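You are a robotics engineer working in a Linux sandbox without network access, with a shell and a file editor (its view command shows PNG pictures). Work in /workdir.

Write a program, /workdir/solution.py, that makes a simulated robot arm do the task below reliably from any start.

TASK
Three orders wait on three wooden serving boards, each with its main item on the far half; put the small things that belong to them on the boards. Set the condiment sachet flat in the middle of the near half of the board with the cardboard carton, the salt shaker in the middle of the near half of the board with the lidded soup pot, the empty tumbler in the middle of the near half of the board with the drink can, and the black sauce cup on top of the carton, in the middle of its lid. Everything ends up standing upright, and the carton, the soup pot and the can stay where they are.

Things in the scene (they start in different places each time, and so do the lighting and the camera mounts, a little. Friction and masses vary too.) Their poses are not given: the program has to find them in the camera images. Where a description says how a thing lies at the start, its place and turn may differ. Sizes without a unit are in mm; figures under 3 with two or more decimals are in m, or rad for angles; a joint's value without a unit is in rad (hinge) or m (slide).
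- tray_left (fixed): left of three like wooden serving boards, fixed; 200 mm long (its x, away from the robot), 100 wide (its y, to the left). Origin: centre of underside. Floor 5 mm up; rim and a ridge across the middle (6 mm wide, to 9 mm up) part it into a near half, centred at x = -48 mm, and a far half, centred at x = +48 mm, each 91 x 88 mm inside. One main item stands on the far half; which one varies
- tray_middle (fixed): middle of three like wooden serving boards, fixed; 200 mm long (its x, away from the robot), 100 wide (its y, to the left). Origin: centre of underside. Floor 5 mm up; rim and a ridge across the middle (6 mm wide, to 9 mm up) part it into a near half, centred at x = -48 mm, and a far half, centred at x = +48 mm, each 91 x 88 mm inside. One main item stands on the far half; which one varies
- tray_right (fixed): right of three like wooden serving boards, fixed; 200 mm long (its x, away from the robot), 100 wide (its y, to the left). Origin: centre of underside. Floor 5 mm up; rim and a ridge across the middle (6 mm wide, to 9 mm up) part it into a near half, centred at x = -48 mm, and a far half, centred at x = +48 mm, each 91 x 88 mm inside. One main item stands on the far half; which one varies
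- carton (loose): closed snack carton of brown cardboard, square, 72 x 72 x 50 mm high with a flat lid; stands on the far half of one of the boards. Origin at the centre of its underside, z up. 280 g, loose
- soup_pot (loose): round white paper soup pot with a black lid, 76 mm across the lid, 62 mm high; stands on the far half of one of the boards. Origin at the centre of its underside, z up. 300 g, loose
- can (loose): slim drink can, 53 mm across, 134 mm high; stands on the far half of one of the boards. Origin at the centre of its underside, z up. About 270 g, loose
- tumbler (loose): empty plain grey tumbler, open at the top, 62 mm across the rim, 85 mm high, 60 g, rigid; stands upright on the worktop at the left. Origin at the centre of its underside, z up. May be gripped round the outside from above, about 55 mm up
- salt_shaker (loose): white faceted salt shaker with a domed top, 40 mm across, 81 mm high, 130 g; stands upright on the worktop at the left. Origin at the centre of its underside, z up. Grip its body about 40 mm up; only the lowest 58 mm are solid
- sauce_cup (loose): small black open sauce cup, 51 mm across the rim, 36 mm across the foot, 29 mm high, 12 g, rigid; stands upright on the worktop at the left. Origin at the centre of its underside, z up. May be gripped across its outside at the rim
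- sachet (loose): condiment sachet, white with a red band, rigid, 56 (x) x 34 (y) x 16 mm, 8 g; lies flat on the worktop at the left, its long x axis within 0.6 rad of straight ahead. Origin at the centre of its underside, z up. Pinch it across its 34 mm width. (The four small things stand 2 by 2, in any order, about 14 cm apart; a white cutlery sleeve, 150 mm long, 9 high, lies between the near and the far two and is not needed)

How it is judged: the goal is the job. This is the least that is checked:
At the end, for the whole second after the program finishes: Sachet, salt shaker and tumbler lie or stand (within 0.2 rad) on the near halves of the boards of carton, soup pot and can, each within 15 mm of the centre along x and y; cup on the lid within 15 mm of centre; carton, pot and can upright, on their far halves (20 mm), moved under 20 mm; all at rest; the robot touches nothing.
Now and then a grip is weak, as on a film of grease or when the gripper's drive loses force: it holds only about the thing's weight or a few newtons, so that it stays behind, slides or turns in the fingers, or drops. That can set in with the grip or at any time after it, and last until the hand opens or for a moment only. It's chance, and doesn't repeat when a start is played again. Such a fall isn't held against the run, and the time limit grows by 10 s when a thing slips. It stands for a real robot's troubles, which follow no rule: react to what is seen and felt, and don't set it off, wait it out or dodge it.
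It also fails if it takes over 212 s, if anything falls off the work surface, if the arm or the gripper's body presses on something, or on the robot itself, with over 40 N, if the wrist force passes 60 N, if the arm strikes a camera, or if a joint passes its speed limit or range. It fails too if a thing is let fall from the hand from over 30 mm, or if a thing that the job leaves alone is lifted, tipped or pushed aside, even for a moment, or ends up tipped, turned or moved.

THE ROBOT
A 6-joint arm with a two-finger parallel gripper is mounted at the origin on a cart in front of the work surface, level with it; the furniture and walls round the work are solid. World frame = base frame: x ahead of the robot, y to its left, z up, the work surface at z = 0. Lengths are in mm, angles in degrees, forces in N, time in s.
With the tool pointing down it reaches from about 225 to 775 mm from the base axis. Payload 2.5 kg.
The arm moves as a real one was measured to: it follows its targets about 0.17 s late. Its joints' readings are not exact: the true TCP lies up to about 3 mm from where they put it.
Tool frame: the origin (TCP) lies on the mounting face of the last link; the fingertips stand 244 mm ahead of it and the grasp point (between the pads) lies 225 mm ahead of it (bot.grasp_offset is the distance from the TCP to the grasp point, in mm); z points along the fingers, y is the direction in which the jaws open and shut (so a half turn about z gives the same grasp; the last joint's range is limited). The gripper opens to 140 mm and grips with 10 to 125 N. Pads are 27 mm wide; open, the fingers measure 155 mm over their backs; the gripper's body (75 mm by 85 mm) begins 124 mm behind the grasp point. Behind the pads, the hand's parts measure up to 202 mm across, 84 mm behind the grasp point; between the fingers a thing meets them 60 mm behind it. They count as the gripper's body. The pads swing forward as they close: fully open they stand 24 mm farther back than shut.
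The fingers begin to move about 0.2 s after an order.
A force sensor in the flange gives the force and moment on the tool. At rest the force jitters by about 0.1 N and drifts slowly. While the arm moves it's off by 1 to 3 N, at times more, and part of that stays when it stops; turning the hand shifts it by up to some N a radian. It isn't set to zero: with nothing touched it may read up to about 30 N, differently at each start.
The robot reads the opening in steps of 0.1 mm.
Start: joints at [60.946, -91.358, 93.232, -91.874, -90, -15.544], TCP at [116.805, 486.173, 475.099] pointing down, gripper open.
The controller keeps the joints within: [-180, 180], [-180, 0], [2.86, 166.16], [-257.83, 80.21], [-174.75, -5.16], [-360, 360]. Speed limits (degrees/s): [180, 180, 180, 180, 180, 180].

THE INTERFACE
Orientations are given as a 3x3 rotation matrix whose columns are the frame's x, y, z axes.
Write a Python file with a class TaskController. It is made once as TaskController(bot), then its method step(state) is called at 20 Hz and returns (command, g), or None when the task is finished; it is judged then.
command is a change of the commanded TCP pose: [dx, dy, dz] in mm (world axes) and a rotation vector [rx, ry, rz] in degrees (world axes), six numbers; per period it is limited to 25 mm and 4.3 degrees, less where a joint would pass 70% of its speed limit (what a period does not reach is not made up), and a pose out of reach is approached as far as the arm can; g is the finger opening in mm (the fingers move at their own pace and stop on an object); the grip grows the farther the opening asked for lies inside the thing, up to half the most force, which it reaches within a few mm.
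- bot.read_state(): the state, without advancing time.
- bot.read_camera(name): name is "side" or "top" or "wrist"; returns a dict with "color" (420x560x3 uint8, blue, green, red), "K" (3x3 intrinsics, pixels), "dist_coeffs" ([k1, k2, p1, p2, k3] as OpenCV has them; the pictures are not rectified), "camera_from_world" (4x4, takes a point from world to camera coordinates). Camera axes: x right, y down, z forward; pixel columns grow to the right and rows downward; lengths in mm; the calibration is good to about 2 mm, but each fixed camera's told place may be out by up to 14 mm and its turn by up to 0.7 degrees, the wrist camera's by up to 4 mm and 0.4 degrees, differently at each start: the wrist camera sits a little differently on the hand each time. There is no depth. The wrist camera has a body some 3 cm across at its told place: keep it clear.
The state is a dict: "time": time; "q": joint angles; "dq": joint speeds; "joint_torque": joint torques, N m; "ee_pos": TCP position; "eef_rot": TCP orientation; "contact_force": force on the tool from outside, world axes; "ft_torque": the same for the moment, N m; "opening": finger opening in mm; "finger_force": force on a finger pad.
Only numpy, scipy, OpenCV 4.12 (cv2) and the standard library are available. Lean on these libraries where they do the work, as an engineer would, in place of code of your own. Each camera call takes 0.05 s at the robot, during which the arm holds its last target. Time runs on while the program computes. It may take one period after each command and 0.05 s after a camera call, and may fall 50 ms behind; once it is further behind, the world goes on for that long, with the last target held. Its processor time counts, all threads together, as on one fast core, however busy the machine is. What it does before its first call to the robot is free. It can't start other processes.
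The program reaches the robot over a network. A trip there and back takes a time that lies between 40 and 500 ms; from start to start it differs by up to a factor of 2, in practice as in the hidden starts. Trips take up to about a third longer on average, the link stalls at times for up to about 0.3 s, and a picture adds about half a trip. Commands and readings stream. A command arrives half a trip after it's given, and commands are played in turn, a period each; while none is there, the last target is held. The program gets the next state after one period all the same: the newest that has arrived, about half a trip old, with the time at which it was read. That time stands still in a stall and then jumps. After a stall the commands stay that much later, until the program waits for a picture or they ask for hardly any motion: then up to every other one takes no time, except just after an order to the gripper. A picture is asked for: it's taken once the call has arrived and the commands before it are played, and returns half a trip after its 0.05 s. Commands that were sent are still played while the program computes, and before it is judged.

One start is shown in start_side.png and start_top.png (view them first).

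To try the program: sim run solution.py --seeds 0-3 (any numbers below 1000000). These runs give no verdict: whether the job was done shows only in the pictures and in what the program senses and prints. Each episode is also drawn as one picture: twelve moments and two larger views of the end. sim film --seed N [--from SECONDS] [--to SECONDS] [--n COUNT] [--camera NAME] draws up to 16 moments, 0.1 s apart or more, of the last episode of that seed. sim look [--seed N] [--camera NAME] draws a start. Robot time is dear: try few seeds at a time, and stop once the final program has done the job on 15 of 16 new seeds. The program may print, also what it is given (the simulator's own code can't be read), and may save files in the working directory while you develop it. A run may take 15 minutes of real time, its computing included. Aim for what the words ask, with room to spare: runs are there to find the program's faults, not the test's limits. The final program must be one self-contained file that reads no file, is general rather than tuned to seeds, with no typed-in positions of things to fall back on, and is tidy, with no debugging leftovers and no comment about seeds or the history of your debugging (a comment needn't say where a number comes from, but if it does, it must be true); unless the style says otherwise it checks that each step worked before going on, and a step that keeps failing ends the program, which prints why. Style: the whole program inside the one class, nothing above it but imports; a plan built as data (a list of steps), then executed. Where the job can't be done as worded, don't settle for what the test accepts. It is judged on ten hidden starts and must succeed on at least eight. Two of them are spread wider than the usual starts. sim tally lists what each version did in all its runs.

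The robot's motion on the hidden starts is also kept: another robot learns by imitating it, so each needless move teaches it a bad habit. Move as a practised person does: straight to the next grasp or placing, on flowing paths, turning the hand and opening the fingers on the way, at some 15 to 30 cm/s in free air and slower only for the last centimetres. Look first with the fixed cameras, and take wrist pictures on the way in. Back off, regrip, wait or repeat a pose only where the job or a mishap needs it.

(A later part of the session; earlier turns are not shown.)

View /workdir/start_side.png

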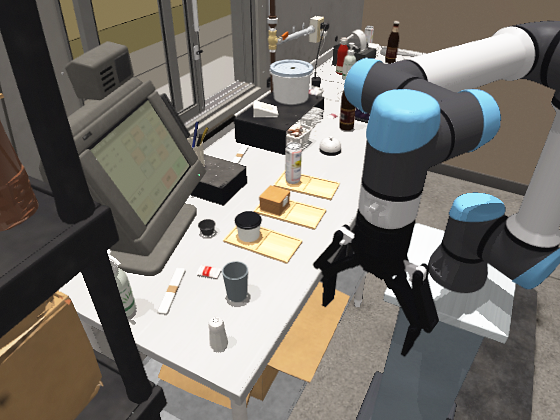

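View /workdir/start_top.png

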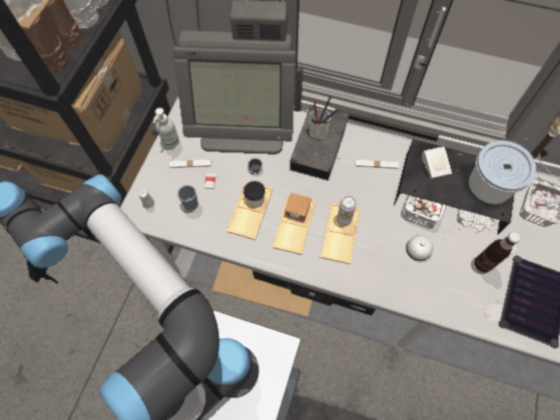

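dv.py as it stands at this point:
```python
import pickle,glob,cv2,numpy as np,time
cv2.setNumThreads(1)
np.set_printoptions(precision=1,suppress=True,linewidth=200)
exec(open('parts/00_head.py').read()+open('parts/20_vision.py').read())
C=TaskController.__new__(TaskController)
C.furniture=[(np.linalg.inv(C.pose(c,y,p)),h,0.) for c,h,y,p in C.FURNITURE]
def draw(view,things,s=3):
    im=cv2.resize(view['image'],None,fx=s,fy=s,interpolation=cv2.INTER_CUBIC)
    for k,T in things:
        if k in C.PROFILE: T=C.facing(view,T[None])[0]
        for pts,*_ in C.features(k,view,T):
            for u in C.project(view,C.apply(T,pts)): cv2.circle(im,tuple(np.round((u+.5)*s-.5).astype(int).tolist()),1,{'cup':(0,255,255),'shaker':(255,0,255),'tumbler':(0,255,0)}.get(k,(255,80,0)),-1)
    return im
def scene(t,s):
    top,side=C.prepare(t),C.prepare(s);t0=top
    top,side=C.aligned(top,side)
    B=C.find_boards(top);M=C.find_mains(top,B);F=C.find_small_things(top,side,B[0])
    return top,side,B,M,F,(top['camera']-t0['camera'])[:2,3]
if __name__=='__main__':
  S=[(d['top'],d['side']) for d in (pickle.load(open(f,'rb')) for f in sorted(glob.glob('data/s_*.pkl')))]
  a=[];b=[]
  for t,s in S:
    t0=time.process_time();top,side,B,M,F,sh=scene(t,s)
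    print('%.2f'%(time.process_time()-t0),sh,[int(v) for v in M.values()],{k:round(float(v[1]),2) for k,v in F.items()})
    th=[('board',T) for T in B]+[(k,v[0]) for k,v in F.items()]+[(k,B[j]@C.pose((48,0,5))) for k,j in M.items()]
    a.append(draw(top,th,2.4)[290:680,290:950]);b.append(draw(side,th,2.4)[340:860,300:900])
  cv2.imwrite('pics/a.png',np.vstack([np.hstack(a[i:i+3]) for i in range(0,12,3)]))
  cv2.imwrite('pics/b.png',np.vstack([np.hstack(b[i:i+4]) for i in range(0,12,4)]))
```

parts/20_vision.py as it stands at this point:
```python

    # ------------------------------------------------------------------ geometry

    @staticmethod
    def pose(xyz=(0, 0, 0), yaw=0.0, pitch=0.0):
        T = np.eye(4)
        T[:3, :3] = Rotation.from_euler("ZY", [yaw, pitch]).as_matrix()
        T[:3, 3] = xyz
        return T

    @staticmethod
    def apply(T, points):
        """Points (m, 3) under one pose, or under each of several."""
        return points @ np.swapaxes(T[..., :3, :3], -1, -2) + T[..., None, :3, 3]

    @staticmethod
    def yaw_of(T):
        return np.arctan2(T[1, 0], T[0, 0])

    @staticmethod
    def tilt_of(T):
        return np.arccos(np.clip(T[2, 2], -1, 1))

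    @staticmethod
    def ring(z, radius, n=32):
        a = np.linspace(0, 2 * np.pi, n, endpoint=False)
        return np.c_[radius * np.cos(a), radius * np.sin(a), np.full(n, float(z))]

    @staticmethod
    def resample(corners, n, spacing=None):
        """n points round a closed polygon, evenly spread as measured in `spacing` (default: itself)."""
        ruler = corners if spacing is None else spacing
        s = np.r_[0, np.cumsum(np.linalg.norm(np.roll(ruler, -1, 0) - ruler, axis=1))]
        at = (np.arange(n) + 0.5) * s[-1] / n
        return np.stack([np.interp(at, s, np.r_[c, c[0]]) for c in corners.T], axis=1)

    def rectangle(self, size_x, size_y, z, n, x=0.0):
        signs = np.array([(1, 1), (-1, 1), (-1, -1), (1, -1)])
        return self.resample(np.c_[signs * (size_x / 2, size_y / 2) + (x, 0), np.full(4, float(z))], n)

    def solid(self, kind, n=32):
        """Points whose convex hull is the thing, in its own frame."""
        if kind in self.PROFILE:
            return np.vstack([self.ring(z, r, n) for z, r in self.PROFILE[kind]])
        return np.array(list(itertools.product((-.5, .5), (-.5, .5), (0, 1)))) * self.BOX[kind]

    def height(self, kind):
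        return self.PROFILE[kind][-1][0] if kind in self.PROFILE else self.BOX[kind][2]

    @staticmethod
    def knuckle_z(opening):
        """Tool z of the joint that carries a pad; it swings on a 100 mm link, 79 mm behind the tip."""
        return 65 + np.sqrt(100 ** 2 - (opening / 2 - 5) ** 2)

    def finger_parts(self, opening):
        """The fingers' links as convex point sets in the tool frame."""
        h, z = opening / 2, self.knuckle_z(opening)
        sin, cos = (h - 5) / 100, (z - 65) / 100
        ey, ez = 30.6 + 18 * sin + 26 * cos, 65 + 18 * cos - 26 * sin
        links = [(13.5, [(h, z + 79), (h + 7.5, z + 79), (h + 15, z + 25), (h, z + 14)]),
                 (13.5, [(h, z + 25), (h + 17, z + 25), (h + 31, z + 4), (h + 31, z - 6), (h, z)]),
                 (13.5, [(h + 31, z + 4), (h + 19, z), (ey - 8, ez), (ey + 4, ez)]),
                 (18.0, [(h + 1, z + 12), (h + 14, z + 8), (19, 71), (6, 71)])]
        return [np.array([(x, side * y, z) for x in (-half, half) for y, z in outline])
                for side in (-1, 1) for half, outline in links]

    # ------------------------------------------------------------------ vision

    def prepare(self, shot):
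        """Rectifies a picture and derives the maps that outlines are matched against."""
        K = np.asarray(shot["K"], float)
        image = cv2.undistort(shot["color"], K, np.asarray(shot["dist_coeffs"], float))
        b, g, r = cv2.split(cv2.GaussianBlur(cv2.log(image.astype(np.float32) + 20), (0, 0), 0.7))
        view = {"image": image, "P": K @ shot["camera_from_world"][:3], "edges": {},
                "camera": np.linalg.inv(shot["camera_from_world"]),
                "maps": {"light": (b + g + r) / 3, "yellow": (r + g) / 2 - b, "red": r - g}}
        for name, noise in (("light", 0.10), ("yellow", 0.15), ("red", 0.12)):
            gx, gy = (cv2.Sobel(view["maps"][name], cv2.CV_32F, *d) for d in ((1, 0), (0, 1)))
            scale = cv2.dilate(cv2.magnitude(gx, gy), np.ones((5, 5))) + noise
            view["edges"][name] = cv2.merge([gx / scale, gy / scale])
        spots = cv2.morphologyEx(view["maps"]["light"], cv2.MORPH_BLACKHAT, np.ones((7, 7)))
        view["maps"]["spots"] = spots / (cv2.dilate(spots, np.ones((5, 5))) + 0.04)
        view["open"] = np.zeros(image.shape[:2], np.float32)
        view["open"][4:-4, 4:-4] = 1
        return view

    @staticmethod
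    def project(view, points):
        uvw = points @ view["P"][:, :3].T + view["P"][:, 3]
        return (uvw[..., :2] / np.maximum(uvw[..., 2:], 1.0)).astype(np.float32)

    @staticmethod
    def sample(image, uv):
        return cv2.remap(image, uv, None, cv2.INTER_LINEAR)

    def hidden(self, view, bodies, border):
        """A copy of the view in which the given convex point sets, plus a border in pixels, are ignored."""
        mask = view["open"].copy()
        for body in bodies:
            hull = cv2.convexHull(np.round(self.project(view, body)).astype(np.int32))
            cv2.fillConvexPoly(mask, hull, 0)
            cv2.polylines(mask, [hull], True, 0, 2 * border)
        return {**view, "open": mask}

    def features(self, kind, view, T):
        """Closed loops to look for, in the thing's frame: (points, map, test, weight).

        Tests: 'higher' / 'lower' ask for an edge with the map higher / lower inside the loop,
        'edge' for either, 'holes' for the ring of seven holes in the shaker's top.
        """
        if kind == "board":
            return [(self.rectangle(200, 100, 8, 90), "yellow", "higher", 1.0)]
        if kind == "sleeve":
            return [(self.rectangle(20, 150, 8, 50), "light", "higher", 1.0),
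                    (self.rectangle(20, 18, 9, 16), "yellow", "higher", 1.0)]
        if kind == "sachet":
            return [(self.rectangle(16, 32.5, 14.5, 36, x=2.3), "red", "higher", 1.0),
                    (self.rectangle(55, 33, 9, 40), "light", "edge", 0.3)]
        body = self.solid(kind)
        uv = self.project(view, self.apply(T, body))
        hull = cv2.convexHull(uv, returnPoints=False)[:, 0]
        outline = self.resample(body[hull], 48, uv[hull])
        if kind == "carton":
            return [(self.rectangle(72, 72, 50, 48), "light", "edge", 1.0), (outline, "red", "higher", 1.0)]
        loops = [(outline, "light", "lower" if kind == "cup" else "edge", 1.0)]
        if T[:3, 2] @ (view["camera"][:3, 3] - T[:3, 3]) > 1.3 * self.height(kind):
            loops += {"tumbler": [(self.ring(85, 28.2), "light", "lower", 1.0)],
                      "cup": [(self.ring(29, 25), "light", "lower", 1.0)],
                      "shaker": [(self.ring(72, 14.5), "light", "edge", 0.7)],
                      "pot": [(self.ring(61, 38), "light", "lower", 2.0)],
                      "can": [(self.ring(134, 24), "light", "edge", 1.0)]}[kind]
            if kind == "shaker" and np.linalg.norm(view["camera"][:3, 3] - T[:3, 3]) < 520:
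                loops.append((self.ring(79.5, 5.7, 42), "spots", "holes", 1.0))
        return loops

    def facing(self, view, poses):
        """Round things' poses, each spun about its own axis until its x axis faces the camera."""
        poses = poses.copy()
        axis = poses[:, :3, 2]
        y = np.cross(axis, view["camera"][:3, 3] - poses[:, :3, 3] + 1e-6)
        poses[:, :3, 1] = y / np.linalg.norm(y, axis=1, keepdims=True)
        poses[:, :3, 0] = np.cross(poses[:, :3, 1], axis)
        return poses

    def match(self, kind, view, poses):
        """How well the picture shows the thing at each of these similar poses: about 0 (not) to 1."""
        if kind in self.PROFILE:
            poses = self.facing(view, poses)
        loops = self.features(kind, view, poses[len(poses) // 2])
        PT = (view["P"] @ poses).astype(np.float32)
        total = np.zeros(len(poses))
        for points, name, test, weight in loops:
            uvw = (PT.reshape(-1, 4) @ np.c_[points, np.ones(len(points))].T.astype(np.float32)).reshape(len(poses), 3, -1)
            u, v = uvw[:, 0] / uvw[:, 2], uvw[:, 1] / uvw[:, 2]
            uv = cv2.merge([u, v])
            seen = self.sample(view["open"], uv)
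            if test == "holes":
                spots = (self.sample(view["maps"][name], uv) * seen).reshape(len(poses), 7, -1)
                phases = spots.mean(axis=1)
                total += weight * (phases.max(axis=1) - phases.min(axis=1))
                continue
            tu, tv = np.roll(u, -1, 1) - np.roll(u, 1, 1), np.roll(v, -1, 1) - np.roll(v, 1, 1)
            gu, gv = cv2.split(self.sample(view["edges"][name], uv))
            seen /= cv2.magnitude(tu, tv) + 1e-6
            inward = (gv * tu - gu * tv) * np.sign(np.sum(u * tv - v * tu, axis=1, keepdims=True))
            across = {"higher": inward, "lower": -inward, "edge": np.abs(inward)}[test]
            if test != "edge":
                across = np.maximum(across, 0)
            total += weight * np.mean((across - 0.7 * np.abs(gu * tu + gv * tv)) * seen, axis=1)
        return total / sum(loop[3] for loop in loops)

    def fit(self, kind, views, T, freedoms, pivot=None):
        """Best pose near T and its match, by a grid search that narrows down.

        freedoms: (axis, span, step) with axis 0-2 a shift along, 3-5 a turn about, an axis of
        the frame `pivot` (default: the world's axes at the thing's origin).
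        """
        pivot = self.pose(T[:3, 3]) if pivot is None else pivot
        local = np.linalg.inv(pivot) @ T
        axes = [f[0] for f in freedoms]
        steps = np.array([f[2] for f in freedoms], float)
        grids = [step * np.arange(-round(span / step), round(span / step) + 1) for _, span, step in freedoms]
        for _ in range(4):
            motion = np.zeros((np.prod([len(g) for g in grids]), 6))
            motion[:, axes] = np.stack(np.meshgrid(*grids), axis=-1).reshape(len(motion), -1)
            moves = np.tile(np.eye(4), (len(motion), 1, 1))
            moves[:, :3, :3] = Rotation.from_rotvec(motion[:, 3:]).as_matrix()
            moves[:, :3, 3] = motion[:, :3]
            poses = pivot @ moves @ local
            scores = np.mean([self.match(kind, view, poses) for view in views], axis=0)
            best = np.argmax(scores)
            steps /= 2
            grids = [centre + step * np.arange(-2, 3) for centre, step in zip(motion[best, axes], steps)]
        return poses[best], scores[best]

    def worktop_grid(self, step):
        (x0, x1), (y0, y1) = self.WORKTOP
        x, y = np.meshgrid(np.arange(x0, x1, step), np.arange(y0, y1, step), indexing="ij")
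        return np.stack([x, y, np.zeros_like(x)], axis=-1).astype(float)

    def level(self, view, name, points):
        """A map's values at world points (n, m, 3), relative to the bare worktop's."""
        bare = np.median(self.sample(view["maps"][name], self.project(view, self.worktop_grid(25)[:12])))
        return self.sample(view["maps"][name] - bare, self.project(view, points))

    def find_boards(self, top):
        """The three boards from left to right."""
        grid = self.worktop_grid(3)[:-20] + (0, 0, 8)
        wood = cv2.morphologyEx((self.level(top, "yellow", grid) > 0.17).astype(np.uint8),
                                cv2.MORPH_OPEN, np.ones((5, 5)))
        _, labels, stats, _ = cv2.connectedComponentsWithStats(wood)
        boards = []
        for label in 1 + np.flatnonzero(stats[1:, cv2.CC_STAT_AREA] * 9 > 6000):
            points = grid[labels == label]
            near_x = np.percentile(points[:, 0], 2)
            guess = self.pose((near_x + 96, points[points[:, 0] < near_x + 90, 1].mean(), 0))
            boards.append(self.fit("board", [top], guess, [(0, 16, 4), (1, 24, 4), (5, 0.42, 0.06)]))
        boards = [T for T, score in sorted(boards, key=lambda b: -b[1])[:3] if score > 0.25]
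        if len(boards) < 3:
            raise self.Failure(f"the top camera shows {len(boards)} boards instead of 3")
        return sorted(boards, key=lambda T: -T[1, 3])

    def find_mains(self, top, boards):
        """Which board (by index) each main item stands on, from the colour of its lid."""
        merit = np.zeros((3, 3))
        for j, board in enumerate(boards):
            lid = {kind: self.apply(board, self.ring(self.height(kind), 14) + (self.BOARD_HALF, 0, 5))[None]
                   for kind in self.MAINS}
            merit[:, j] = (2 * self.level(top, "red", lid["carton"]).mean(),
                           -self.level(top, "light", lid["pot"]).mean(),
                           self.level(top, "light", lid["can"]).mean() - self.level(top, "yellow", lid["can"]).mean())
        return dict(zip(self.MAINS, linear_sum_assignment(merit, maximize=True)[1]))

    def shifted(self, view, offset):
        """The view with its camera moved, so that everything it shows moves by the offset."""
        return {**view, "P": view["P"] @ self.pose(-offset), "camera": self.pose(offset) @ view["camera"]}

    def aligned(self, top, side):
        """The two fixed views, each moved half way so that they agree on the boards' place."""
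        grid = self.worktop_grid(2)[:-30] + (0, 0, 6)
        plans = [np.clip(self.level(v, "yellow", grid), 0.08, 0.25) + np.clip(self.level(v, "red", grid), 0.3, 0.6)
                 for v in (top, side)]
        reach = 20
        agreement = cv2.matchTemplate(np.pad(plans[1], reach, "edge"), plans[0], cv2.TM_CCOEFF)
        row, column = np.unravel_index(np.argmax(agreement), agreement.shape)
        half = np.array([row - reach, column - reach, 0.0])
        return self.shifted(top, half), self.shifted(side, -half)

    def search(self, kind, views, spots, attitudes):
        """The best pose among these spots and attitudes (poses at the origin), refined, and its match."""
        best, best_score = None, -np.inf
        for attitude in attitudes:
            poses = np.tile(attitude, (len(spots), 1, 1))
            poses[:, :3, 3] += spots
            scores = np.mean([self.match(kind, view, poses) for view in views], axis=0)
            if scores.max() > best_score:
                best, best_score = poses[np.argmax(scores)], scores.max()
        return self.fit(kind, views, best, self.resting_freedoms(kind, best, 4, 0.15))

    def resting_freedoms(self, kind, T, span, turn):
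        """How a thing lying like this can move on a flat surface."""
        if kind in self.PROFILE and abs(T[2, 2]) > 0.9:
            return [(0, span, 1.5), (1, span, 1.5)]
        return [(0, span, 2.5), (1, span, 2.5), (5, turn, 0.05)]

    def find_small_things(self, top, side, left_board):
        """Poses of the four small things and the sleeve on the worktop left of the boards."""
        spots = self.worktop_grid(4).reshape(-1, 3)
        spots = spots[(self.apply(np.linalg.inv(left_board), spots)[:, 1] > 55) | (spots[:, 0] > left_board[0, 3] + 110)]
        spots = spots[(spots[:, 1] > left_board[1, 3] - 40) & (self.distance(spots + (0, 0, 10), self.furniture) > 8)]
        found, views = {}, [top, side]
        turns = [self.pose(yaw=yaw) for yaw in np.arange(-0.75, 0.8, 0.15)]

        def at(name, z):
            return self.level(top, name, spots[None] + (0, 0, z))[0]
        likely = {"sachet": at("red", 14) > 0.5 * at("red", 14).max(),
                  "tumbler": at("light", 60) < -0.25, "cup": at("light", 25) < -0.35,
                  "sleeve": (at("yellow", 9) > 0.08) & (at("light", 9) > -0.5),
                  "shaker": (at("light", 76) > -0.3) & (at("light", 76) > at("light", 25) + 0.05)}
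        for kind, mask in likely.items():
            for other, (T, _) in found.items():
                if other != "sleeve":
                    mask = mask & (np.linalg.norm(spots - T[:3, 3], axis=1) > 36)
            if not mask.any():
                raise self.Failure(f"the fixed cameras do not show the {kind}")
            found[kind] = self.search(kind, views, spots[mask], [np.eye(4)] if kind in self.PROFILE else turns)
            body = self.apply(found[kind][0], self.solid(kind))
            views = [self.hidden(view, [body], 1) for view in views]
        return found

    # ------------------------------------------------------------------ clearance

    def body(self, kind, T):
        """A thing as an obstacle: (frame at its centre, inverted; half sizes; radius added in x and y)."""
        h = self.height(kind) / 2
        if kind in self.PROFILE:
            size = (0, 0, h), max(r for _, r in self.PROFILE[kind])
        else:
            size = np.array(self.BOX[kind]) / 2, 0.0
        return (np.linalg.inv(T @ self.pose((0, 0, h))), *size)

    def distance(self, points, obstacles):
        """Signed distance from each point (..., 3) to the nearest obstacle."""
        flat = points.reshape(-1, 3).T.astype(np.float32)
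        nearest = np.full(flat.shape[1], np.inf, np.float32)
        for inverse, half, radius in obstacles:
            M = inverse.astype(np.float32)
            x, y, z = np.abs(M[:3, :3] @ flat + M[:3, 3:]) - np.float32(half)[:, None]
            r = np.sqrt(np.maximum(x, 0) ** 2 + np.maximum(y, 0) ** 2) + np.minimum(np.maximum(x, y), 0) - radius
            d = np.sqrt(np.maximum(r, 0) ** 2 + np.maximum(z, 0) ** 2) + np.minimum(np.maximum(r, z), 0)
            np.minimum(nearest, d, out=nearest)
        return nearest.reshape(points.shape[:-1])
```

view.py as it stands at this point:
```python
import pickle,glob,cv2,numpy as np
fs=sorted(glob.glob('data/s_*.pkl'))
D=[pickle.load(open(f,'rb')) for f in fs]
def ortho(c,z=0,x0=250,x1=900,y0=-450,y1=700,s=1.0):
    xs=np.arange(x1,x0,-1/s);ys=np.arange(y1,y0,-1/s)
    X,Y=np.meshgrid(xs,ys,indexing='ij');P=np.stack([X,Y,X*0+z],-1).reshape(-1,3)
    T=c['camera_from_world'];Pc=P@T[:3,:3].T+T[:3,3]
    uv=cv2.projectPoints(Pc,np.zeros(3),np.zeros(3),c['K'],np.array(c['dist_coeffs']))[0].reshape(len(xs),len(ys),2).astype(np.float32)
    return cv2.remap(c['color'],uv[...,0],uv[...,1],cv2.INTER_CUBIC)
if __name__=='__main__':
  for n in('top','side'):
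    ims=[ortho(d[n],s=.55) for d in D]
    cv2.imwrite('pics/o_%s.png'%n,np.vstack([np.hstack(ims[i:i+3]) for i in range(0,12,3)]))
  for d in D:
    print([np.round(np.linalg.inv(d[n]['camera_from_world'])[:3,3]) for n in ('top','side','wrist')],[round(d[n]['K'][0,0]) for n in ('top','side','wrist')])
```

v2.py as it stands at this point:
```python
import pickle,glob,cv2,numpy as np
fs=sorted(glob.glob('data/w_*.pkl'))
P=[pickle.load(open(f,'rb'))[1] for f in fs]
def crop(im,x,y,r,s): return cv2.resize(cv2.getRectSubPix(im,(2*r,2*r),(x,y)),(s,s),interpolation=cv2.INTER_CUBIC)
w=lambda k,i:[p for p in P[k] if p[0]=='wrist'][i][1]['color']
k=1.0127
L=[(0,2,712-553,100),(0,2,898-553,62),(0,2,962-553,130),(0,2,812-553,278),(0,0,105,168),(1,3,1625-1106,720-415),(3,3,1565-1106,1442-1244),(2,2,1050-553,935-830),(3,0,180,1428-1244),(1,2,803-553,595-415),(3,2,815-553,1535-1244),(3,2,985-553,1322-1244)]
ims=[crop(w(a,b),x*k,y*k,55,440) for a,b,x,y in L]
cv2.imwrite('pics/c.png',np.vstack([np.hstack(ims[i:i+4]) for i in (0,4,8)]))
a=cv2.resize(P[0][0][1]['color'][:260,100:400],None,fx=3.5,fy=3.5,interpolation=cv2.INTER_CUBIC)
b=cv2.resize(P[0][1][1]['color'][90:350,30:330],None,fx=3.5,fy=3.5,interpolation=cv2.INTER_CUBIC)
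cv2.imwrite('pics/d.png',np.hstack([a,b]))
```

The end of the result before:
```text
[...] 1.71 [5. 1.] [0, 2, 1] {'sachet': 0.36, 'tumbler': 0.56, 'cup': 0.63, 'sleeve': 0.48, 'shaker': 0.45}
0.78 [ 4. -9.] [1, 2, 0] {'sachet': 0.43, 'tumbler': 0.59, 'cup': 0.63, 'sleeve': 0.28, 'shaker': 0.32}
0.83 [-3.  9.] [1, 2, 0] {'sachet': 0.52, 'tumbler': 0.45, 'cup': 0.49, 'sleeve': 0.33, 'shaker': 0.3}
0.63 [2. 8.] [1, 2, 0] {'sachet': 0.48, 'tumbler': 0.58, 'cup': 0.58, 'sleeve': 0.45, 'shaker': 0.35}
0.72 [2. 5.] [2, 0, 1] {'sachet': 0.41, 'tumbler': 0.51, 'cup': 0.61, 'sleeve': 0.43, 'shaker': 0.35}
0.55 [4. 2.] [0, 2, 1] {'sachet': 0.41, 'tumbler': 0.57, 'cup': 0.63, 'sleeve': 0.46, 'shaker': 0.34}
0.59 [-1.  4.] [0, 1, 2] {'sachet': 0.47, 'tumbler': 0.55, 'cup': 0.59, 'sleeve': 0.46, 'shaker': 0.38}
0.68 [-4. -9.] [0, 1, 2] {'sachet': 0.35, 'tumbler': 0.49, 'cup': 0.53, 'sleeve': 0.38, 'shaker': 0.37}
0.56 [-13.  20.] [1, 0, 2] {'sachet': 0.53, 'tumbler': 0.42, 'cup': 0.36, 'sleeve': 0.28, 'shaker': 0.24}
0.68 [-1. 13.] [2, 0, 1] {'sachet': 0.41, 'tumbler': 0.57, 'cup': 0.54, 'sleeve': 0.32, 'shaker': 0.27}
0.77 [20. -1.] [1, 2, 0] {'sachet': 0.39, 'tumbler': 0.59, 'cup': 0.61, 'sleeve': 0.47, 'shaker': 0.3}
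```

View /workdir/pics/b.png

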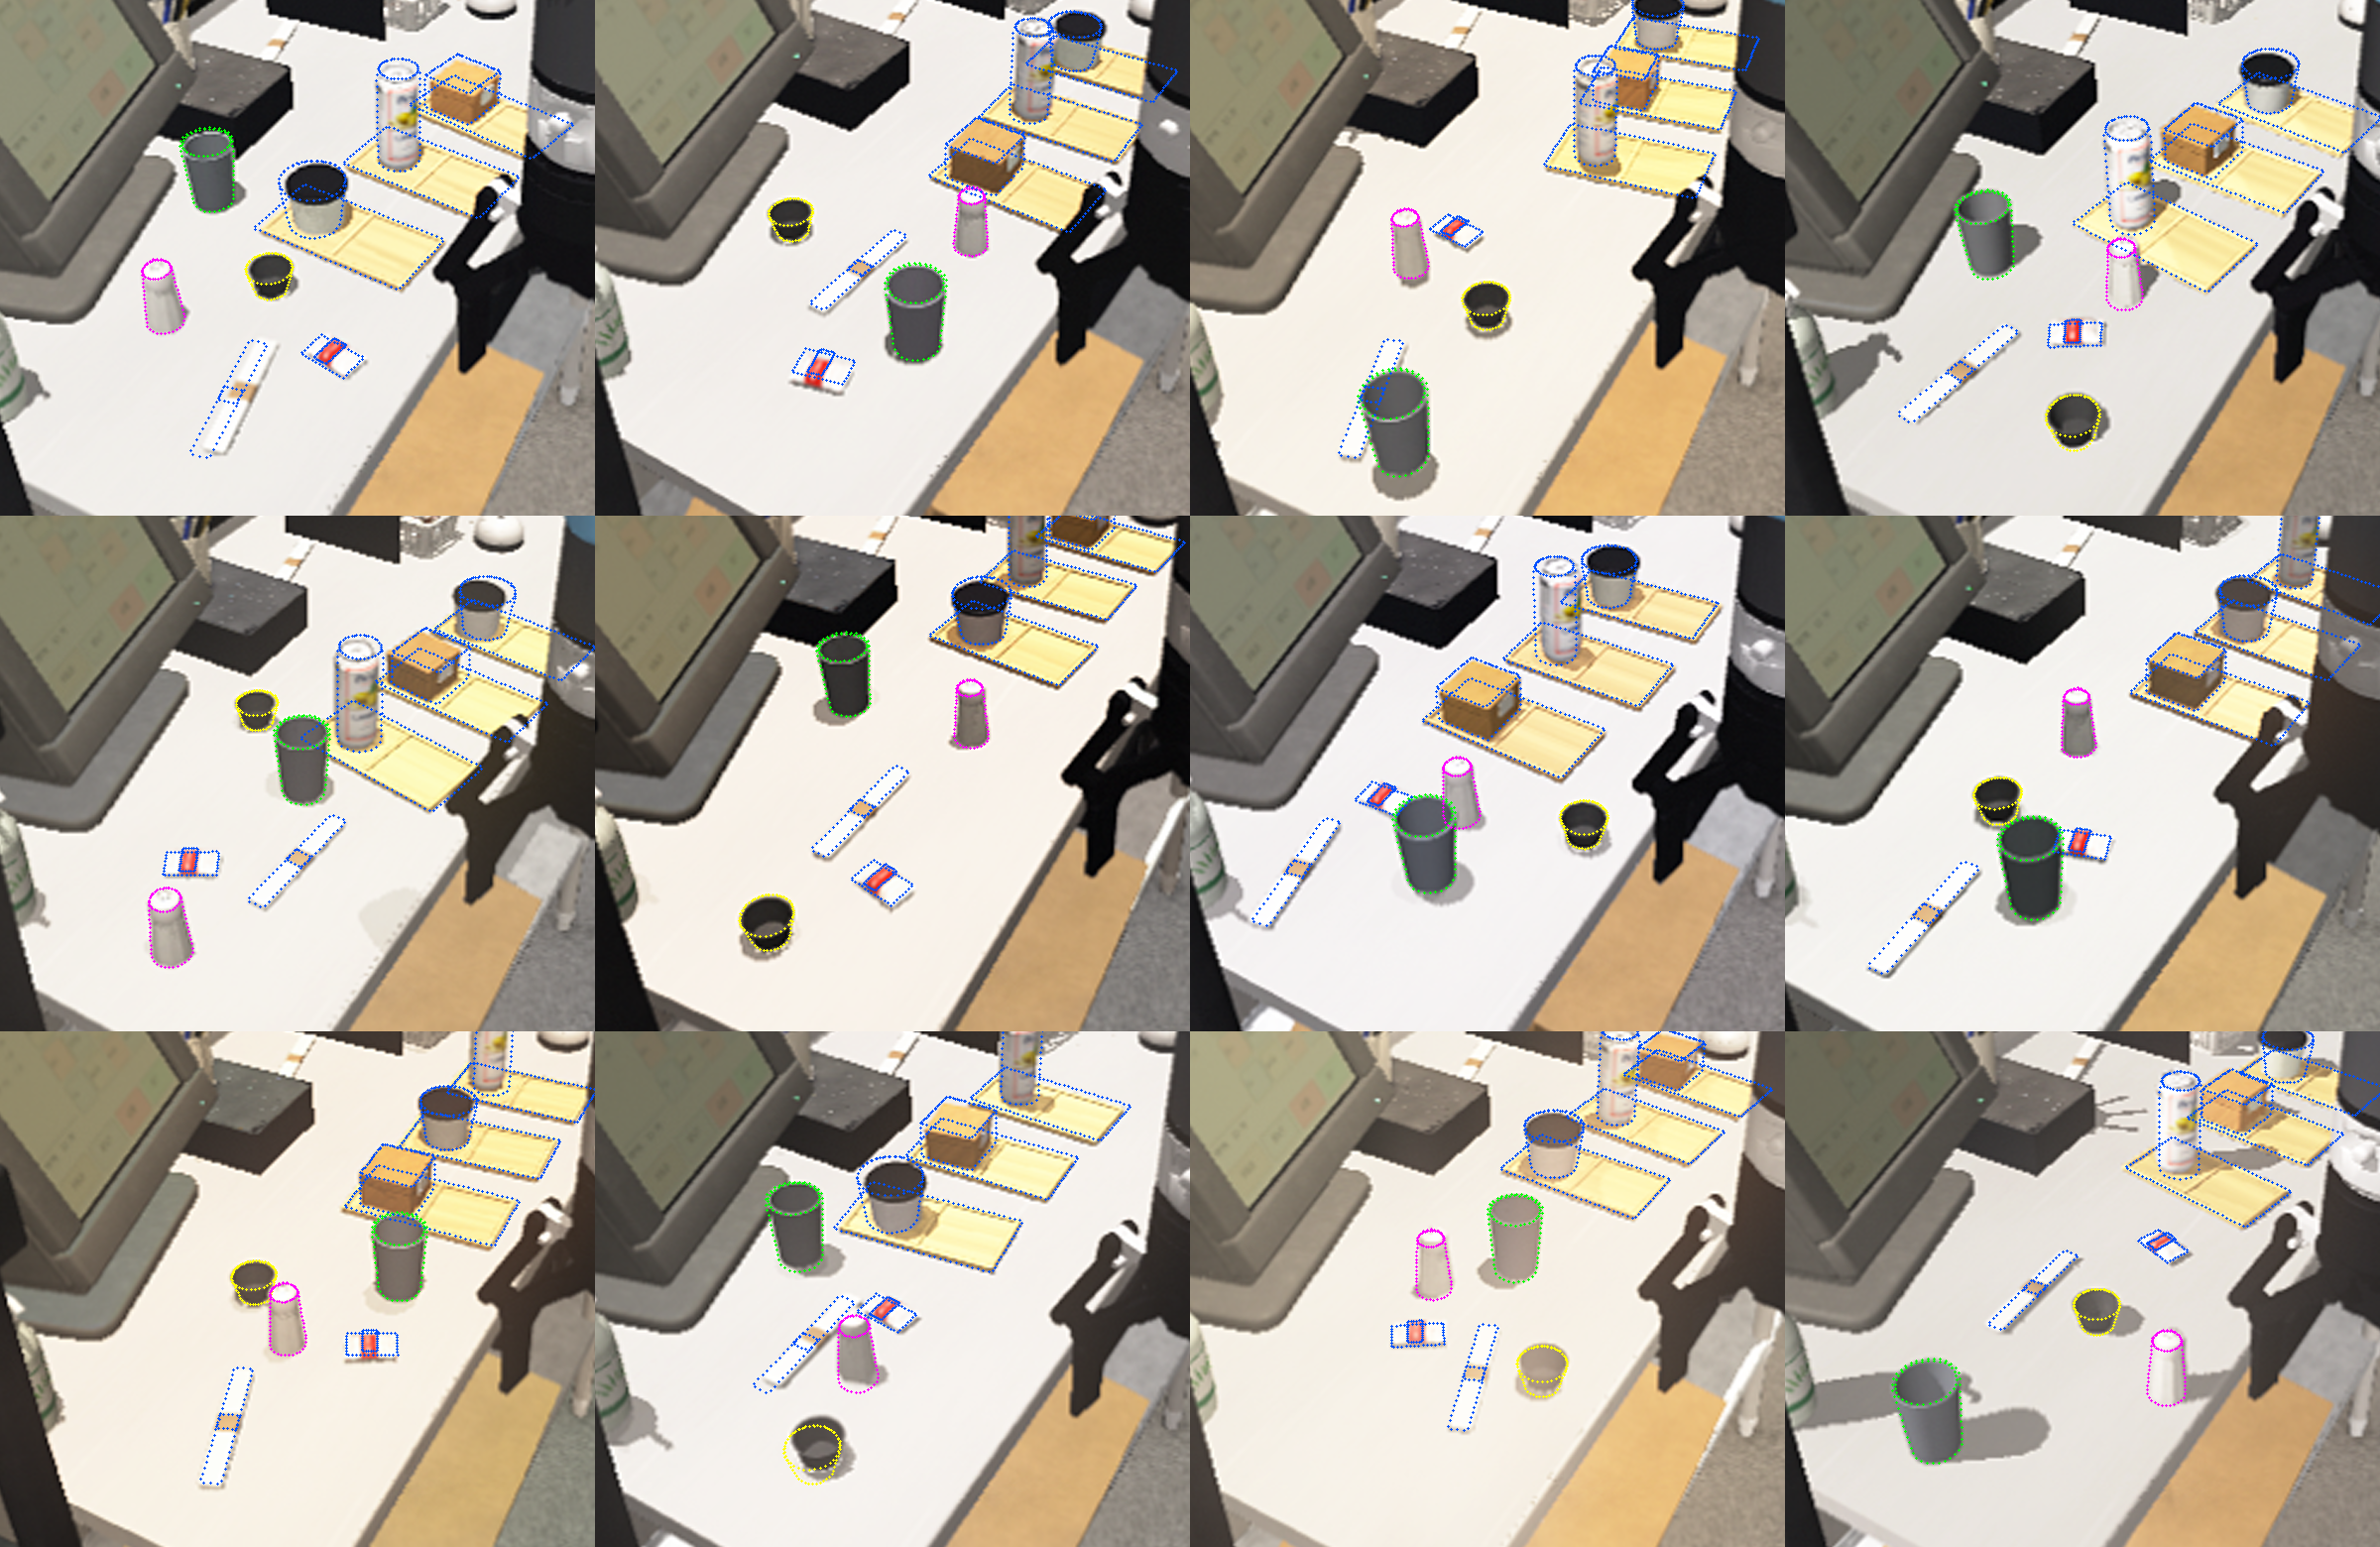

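```bash
cd /workdir; python3 - <<'E'
s=open('parts/20_vision.py').read()
s=s.replace('''            body = self.apply(found[kind][0], self.solid(kind))
            views = [self.hidden(view, [body], 1) for view in views]
''','''            T = found[kind][0]
            if kind in ("sachet", "tumbler", "cup"):
                # What the cameras still disagree by here is taken out before the fainter things are sought.
                each = [self.fit(kind, [view], T, [(0, 12, 2), (1, 12, 2)])[0][:3, 3] for view in views]
                T[:3, 3] = np.mean(each, axis=0)
                views = [self.shifted(view, (T[:3, 3] - seen) / len(found)) for view, seen in zip(views, each)]
            views = [self.hidden(view, [self.apply(T, self.solid(kind))], 1) for view in views]
''')
open('parts/20_vision.py','w').write(s)
E
cat > dv2.py <<'E'
from dv import *
orig=C.search
def search(kind,views,spots,att):
    T,s=orig(kind,views,spots,att)
    m=np.linalg.norm(spots-T[:3,3],axis=1)>25
    s2=orig(kind,views,spots[m],att)[1] if m.any() else 0
    print('%s %.2f/%.2f n=%d'%(kind,s,s2,len(spots)),end=' | ');return T,s
C.search=search
for f in sorted(glob.glob('data/s_*.pkl')):
    d=pickle.load(open(f,'rb'));scene(d['top'],d['side']);print()
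C.search=orig
CT=np.linalg.inv(d['wrist']['camera_from_world']);H=np.eye(4);H[:3,:3]=d['state']['eef_rot'];H[:3,3]=d['state']['ee_pos'];CT=np.linalg.inv(H)@CT
rows=[]
for f in sorted(glob.glob('data/w_*.pkl')):
    pics=pickle.load(open(f,'rb'))[1]
    top,side,B,M,F,_=scene(pics[0][1],pics[1][1])
    th=[('board',T) for T in B]+[(k,v[0]) for k,v in F.items()]+[(k,B[j]@C.pose((48,0,5))) for k,j in M.items()]
    w=[p for p in pics if p[0]=='wrist'];ims=[]
    for i in (0,2,3):
        t0=time.process_time()
        v=C.prepare(w[i][1]);H=v['camera']@np.linalg.inv(CT)
        v=C.hidden(v,[C.apply(H,p) for p in C.finger_parts(w[i][3])],6);out=[];print('prep %.3f'%(time.process_time()-t0))
        for k,T in th:
            uv=C.project(v,C.apply(T,C.solid(k)))
            if C.sample(v['open'],uv[None]).mean()<.45: continue
            t0=time.process_time()
            T2,s=C.fit(k,[v],T,C.resting_freedoms(k,T,25,.15));out.append((k,T2))
            print('  ',k,(T2-T)[:2,3],'%.1f s=%.2f t=%.3f'%(np.degrees(C.yaw_of(T2)-C.yaw_of(T)),s,time.process_time()-t0))
        ims.append(draw(v,out,1.4))
    rows.append(np.hstack(ims));print()
cv2.imwrite('pics/a.png',np.vstack(rows))
E
OMP_NUM_THREADS=1 python3 dv2.py
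```

View /workdir/pics/a.png

```text
sachet 0.51/0.00 n=32 | tumbler 0.41/0.21 n=2252 | cup 0.60/0.29 n=1170 | sleeve 0.34/0.00 n=35 | shaker 0.33/0.22 n=558 | 
sachet 0.36/0.00 n=30 | tumbler 0.49/0.19 n=2699 | cup 0.51/0.23 n=1417 | sleeve 0.43/0.00 n=35 | shaker 0.33/0.29 n=595 | 
sachet 0.43/0.00 n=29 | tumbler 0.47/0.20 n=2997 | cup 0.62/0.27 n=1591 | sleeve 0.28/0.00 n=37 | shaker 0.32/0.21 n=749 | 
sachet 0.52/0.00 n=30 | tumbler 0.43/0.18 n=2274 | cup 0.52/0.25 n=1349 | sleeve 0.42/0.09 n=40 | shaker 0.28/0.24 n=789 | 
sachet 0.48/0.00 n=27 | tumbler 0.52/0.21 n=2935 | cup 0.60/0.27 n=1590 | sleeve 0.37/0.00 n=30 | shaker 0.29/0.21 n=660 | 
sachet 0.41/0.00 n=30 | tumbler 0.47/0.18 n=2934 | cup 0.63/0.25 n=1501 | sleeve 0.43/0.00 n=27 | shaker 0.34/0.19 n=618 | 
sachet 0.41/0.00 n=31 | tumbler 0.51/0.20 n=2606 | cup 0.65/0.24 n=1253 | sleeve 0.47/0.00 n=31 | shaker 0.30/0.24 n=692 | 
sachet 0.47/0.00 n=30 | tumbler 0.48/0.19 n=2464 | cup 0.57/0.25 n=1155 | sleeve 0.44/0.00 n=33 | shaker 0.37/0.20 n=638 | 
sachet 0.35/0.00 n=29 | tumbler 0.47/0.20 n=3094 | cup 0.64/0.27 n=1693 | sleeve 0.47/0.00 n=34 | shaker 0.35/0.25 n=737 | 
sachet 0.53/0.00 n=31 | tumbler 0.43/0.18 n=2119 | cup 0.42/0.29 n=1245 | sleeve 0.41/0.00 n=32 | shaker 0.28/0.24 n=609 | 
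sachet 0.41/0.00 n=31 | tumbler 0.52/0.19 n=2237 | cup 0.58/0.15 n=1211 | sleeve 0.46/0.00 n=33 | shaker 0.33/0.18 n=700 | 
sachet 0.39/0.00 n=30 | tumbler 0.60/0.23 n=3587 | cup 0.61/0.22 n=2168 | sleeve 0.51/0.00 n=38 | shaker 0.27/0.30 n=957 | 
prep 0.219
   board [-5.6 13.8] -0.4 s=0.46 t=0.431
   sachet [-0.3  6.9] -0.7 s=0.66 t=0.014
   tumbler [-1.9 10.7] 0.0 s=0.57 t=0.011
   cup [-2.1  9.6] 0.0 s=0.36 t=0.012
   sleeve [-2.5 10.3] -0.4 s=0.38 t=0.014
   shaker [-3.4 12. ] 0.0 s=0.37 t=0.010
   carton [-6.2 11.9] 1.8 s=0.26 t=0.019
prep 0.034
   board [-4.7 14.4] -0.7 s=0.40 t=0.054
   sachet [0.6 5.6] -2.1 s=0.68 t=0.015
   tumbler [-1.3 12. ] 0.0 s=0.42 t=0.009
   cup [-2.8 12. ] 0.0 s=0.56 t=0.007
   sleeve [-2.2 12.2] -1.4 s=0.32 t=0.011
   shaker [-3.  12.9] 0.0 s=0.46 t=0.008
   carton [-5.   9.4] 3.2 s=0.31 t=0.016
prep 0.026
   board [-2.2 11.6] -0.4 s=0.57 t=0.132
   board [-3.8 11.2] -0.4 s=0.54 t=0.013
   board [-4.7 13.4] -0.4 s=0.32 t=0.015
   tumbler [ 1.1 13.7] 0.0 s=0.11 t=0.010
   cup [ 3.2 11.4] 0.0 s=0.34 t=0.009
   sleeve [ 1.2 10.9] -0.7 s=0.44 t=0.013
   shaker [ 0.9 16.5] 0.0 s=0.45 t=0.009
   carton [-4.1 11.6] 3.9 s=0.27 t=0.015
   can [-9.9 18.6] 0.0 s=0.43 t=0.007

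prep 0.013
   board [ 2.8 -9.4] 0.0 s=0.48 t=0.016
   board [ 4.1 -7.5] -0.4 s=0.29 t=0.017
   sachet [ 2.8 -6.6] -5.0 s=0.70 t=0.012
   cup [ 6.  -7.5] 0.0 s=0.49 t=0.008
   sleeve [ 4.1 -4.4] -0.4 s=0.43 t=0.012
   shaker [ 7.9 -2.1] 0.0 s=0.35 t=0.012
   pot [  3.4 -10.9] 0.0 s=0.63 t=0.009
prep 0.011
   board [ 3.8 -9.1] 0.0 s=0.57 t=0.017
   board [ 4.7 -7.2] -0.4 s=0.35 t=0.016
   sachet [ 2.8 -6.6] -4.7 s=0.71 t=0.013
   cup [ 6.  -7.3] 0.0 s=0.70 t=0.010
   sleeve [ 4.4 -2.8] -0.4 s=0.43 t=0.012
   pot [  5.8 -10.9] 0.0 s=0.56 t=0.007
prep 0.013
   board [  5.3 -10.3] 0.0 s=0.47 t=0.013
   board [  6.6 -10.6] 0.0 s=0.56 t=0.013
   board [  7.2 -10. ] 0.7 s=0.53 t=0.013
   sachet [  3.8 -11.9] -3.6 s=0.66 t=0.012
   cup [ 8.2 -7.1] 0.0 s=0.57 t=0.007
   sleeve [ 6.6 -4.4] -1.1 s=0.08 t=0.014
   carton [  2.5 -12.5] 4.7 s=0.52 t=0.017
   pot [  6.6 -16.9] 0.0 s=0.29 t=0.010
   can [ 5.2 -7.7] 0.0 s=0.23 t=0.009

prep 0.012
   sachet [11.2 -9.7] -0.7 s=0.25 t=0.012
   tumbler [ 9.4 -8.2] 0.0 s=0.56 t=0.008
   cup [10.9 -8.2] 0.0 s=0.72 t=0.007
   sleeve [10.9 -8.4] -1.1 s=0.40 t=0.013
prep 0.013
   sachet [11.9 -9.7] -1.1 s=0.64 t=0.014
   tumbler [ 9.9 -6.8] 0.0 s=0.54 t=0.008
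   cup [11.2 -7.5] 0.0 s=0.73 t=0.008
   sleeve [12.2 -9.7] -0.7 s=0.39 t=0.013
   shaker [11.8 -6.4] 0.0 s=0.41 t=0.010
prep 0.015
   board [ 12.5 -10. ] -0.4 s=0.56 t=0.019
   board [ 11.6 -10. ] -0.4 s=0.55 t=0.017
   sachet [ 12.8 -14.1] -6.4 s=0.36 t=0.016
   cup [13.9 -8.2] 0.0 s=0.65 t=0.010
   shaker [14.4 -3.8] 0.0 s=0.36 t=0.011
   carton [  8.8 -12.5] -2.1 s=0.48 t=0.017
   can [ 7.5 -4.9] 0.0 s=0.33 t=0.010

prep 0.012
   board [-10.   -8.1] 0.0 s=0.59 t=0.018
   board [-11.2  -2.8] 0.0 s=0.25 t=0.020
   sachet [-10.3 -11.2] -1.4 s=0.65 t=0.015
   tumbler [-10.1  -9.9] 0.0 s=0.36 t=0.008
   cup [-9.8 -8.1] 0.0 s=0.65 t=0.009
   sleeve [-11.2 -10.9] -0.7 s=0.31 t=0.012
   shaker [-14.2 -12.9] 0.0 s=0.42 t=0.009
   can [-15.4   0.6] 0.0 s=0.35 t=0.007
prep 0.011
   board [-9.1 -8.8] -0.4 s=0.61 t=0.014
   board [-10.   -3.8] -0.4 s=0.31 t=0.017
   sachet [ -8.4 -12.2] -2.1 s=0.72 t=0.014
   tumbler [-9.  -9.2] 0.0 s=0.62 t=0.010
   cup [-8.6 -7.3] 0.0 s=0.58 t=0.009
   sleeve [-9.4 -8.4] -0.7 s=0.48 t=0.014
   shaker [-13.3 -11.4] 0.0 s=0.54 t=0.009
   carton [-7.2 24.4] -2.9 s=0.15 t=0.019
   can [-12.4  -3.6] 0.0 s=0.37 t=0.008
prep 0.011
   board [ -6.6 -11.9] -0.4 s=0.52 t=0.014
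   board [-7.5 -9.4] 0.4 s=0.60 t=0.013
   board [-7.8 -6.9] 0.0 s=0.57 t=0.012
   sachet [ -4.4 -15. ] -6.8 s=0.56 t=0.015
   tumbler [-4.9 -9.8] 0.0 s=0.38 t=0.009
   sleeve [-5.9 -8.1] -1.1 s=0.08 t=0.016
   shaker [ -9.4 -10.7] 0.0 s=0.43 t=0.009
   carton [-14.4  -6.9] -3.9 s=0.22 t=0.016
   pot [-10.5  -2.8] 0.0 s=0.51 t=0.009
```

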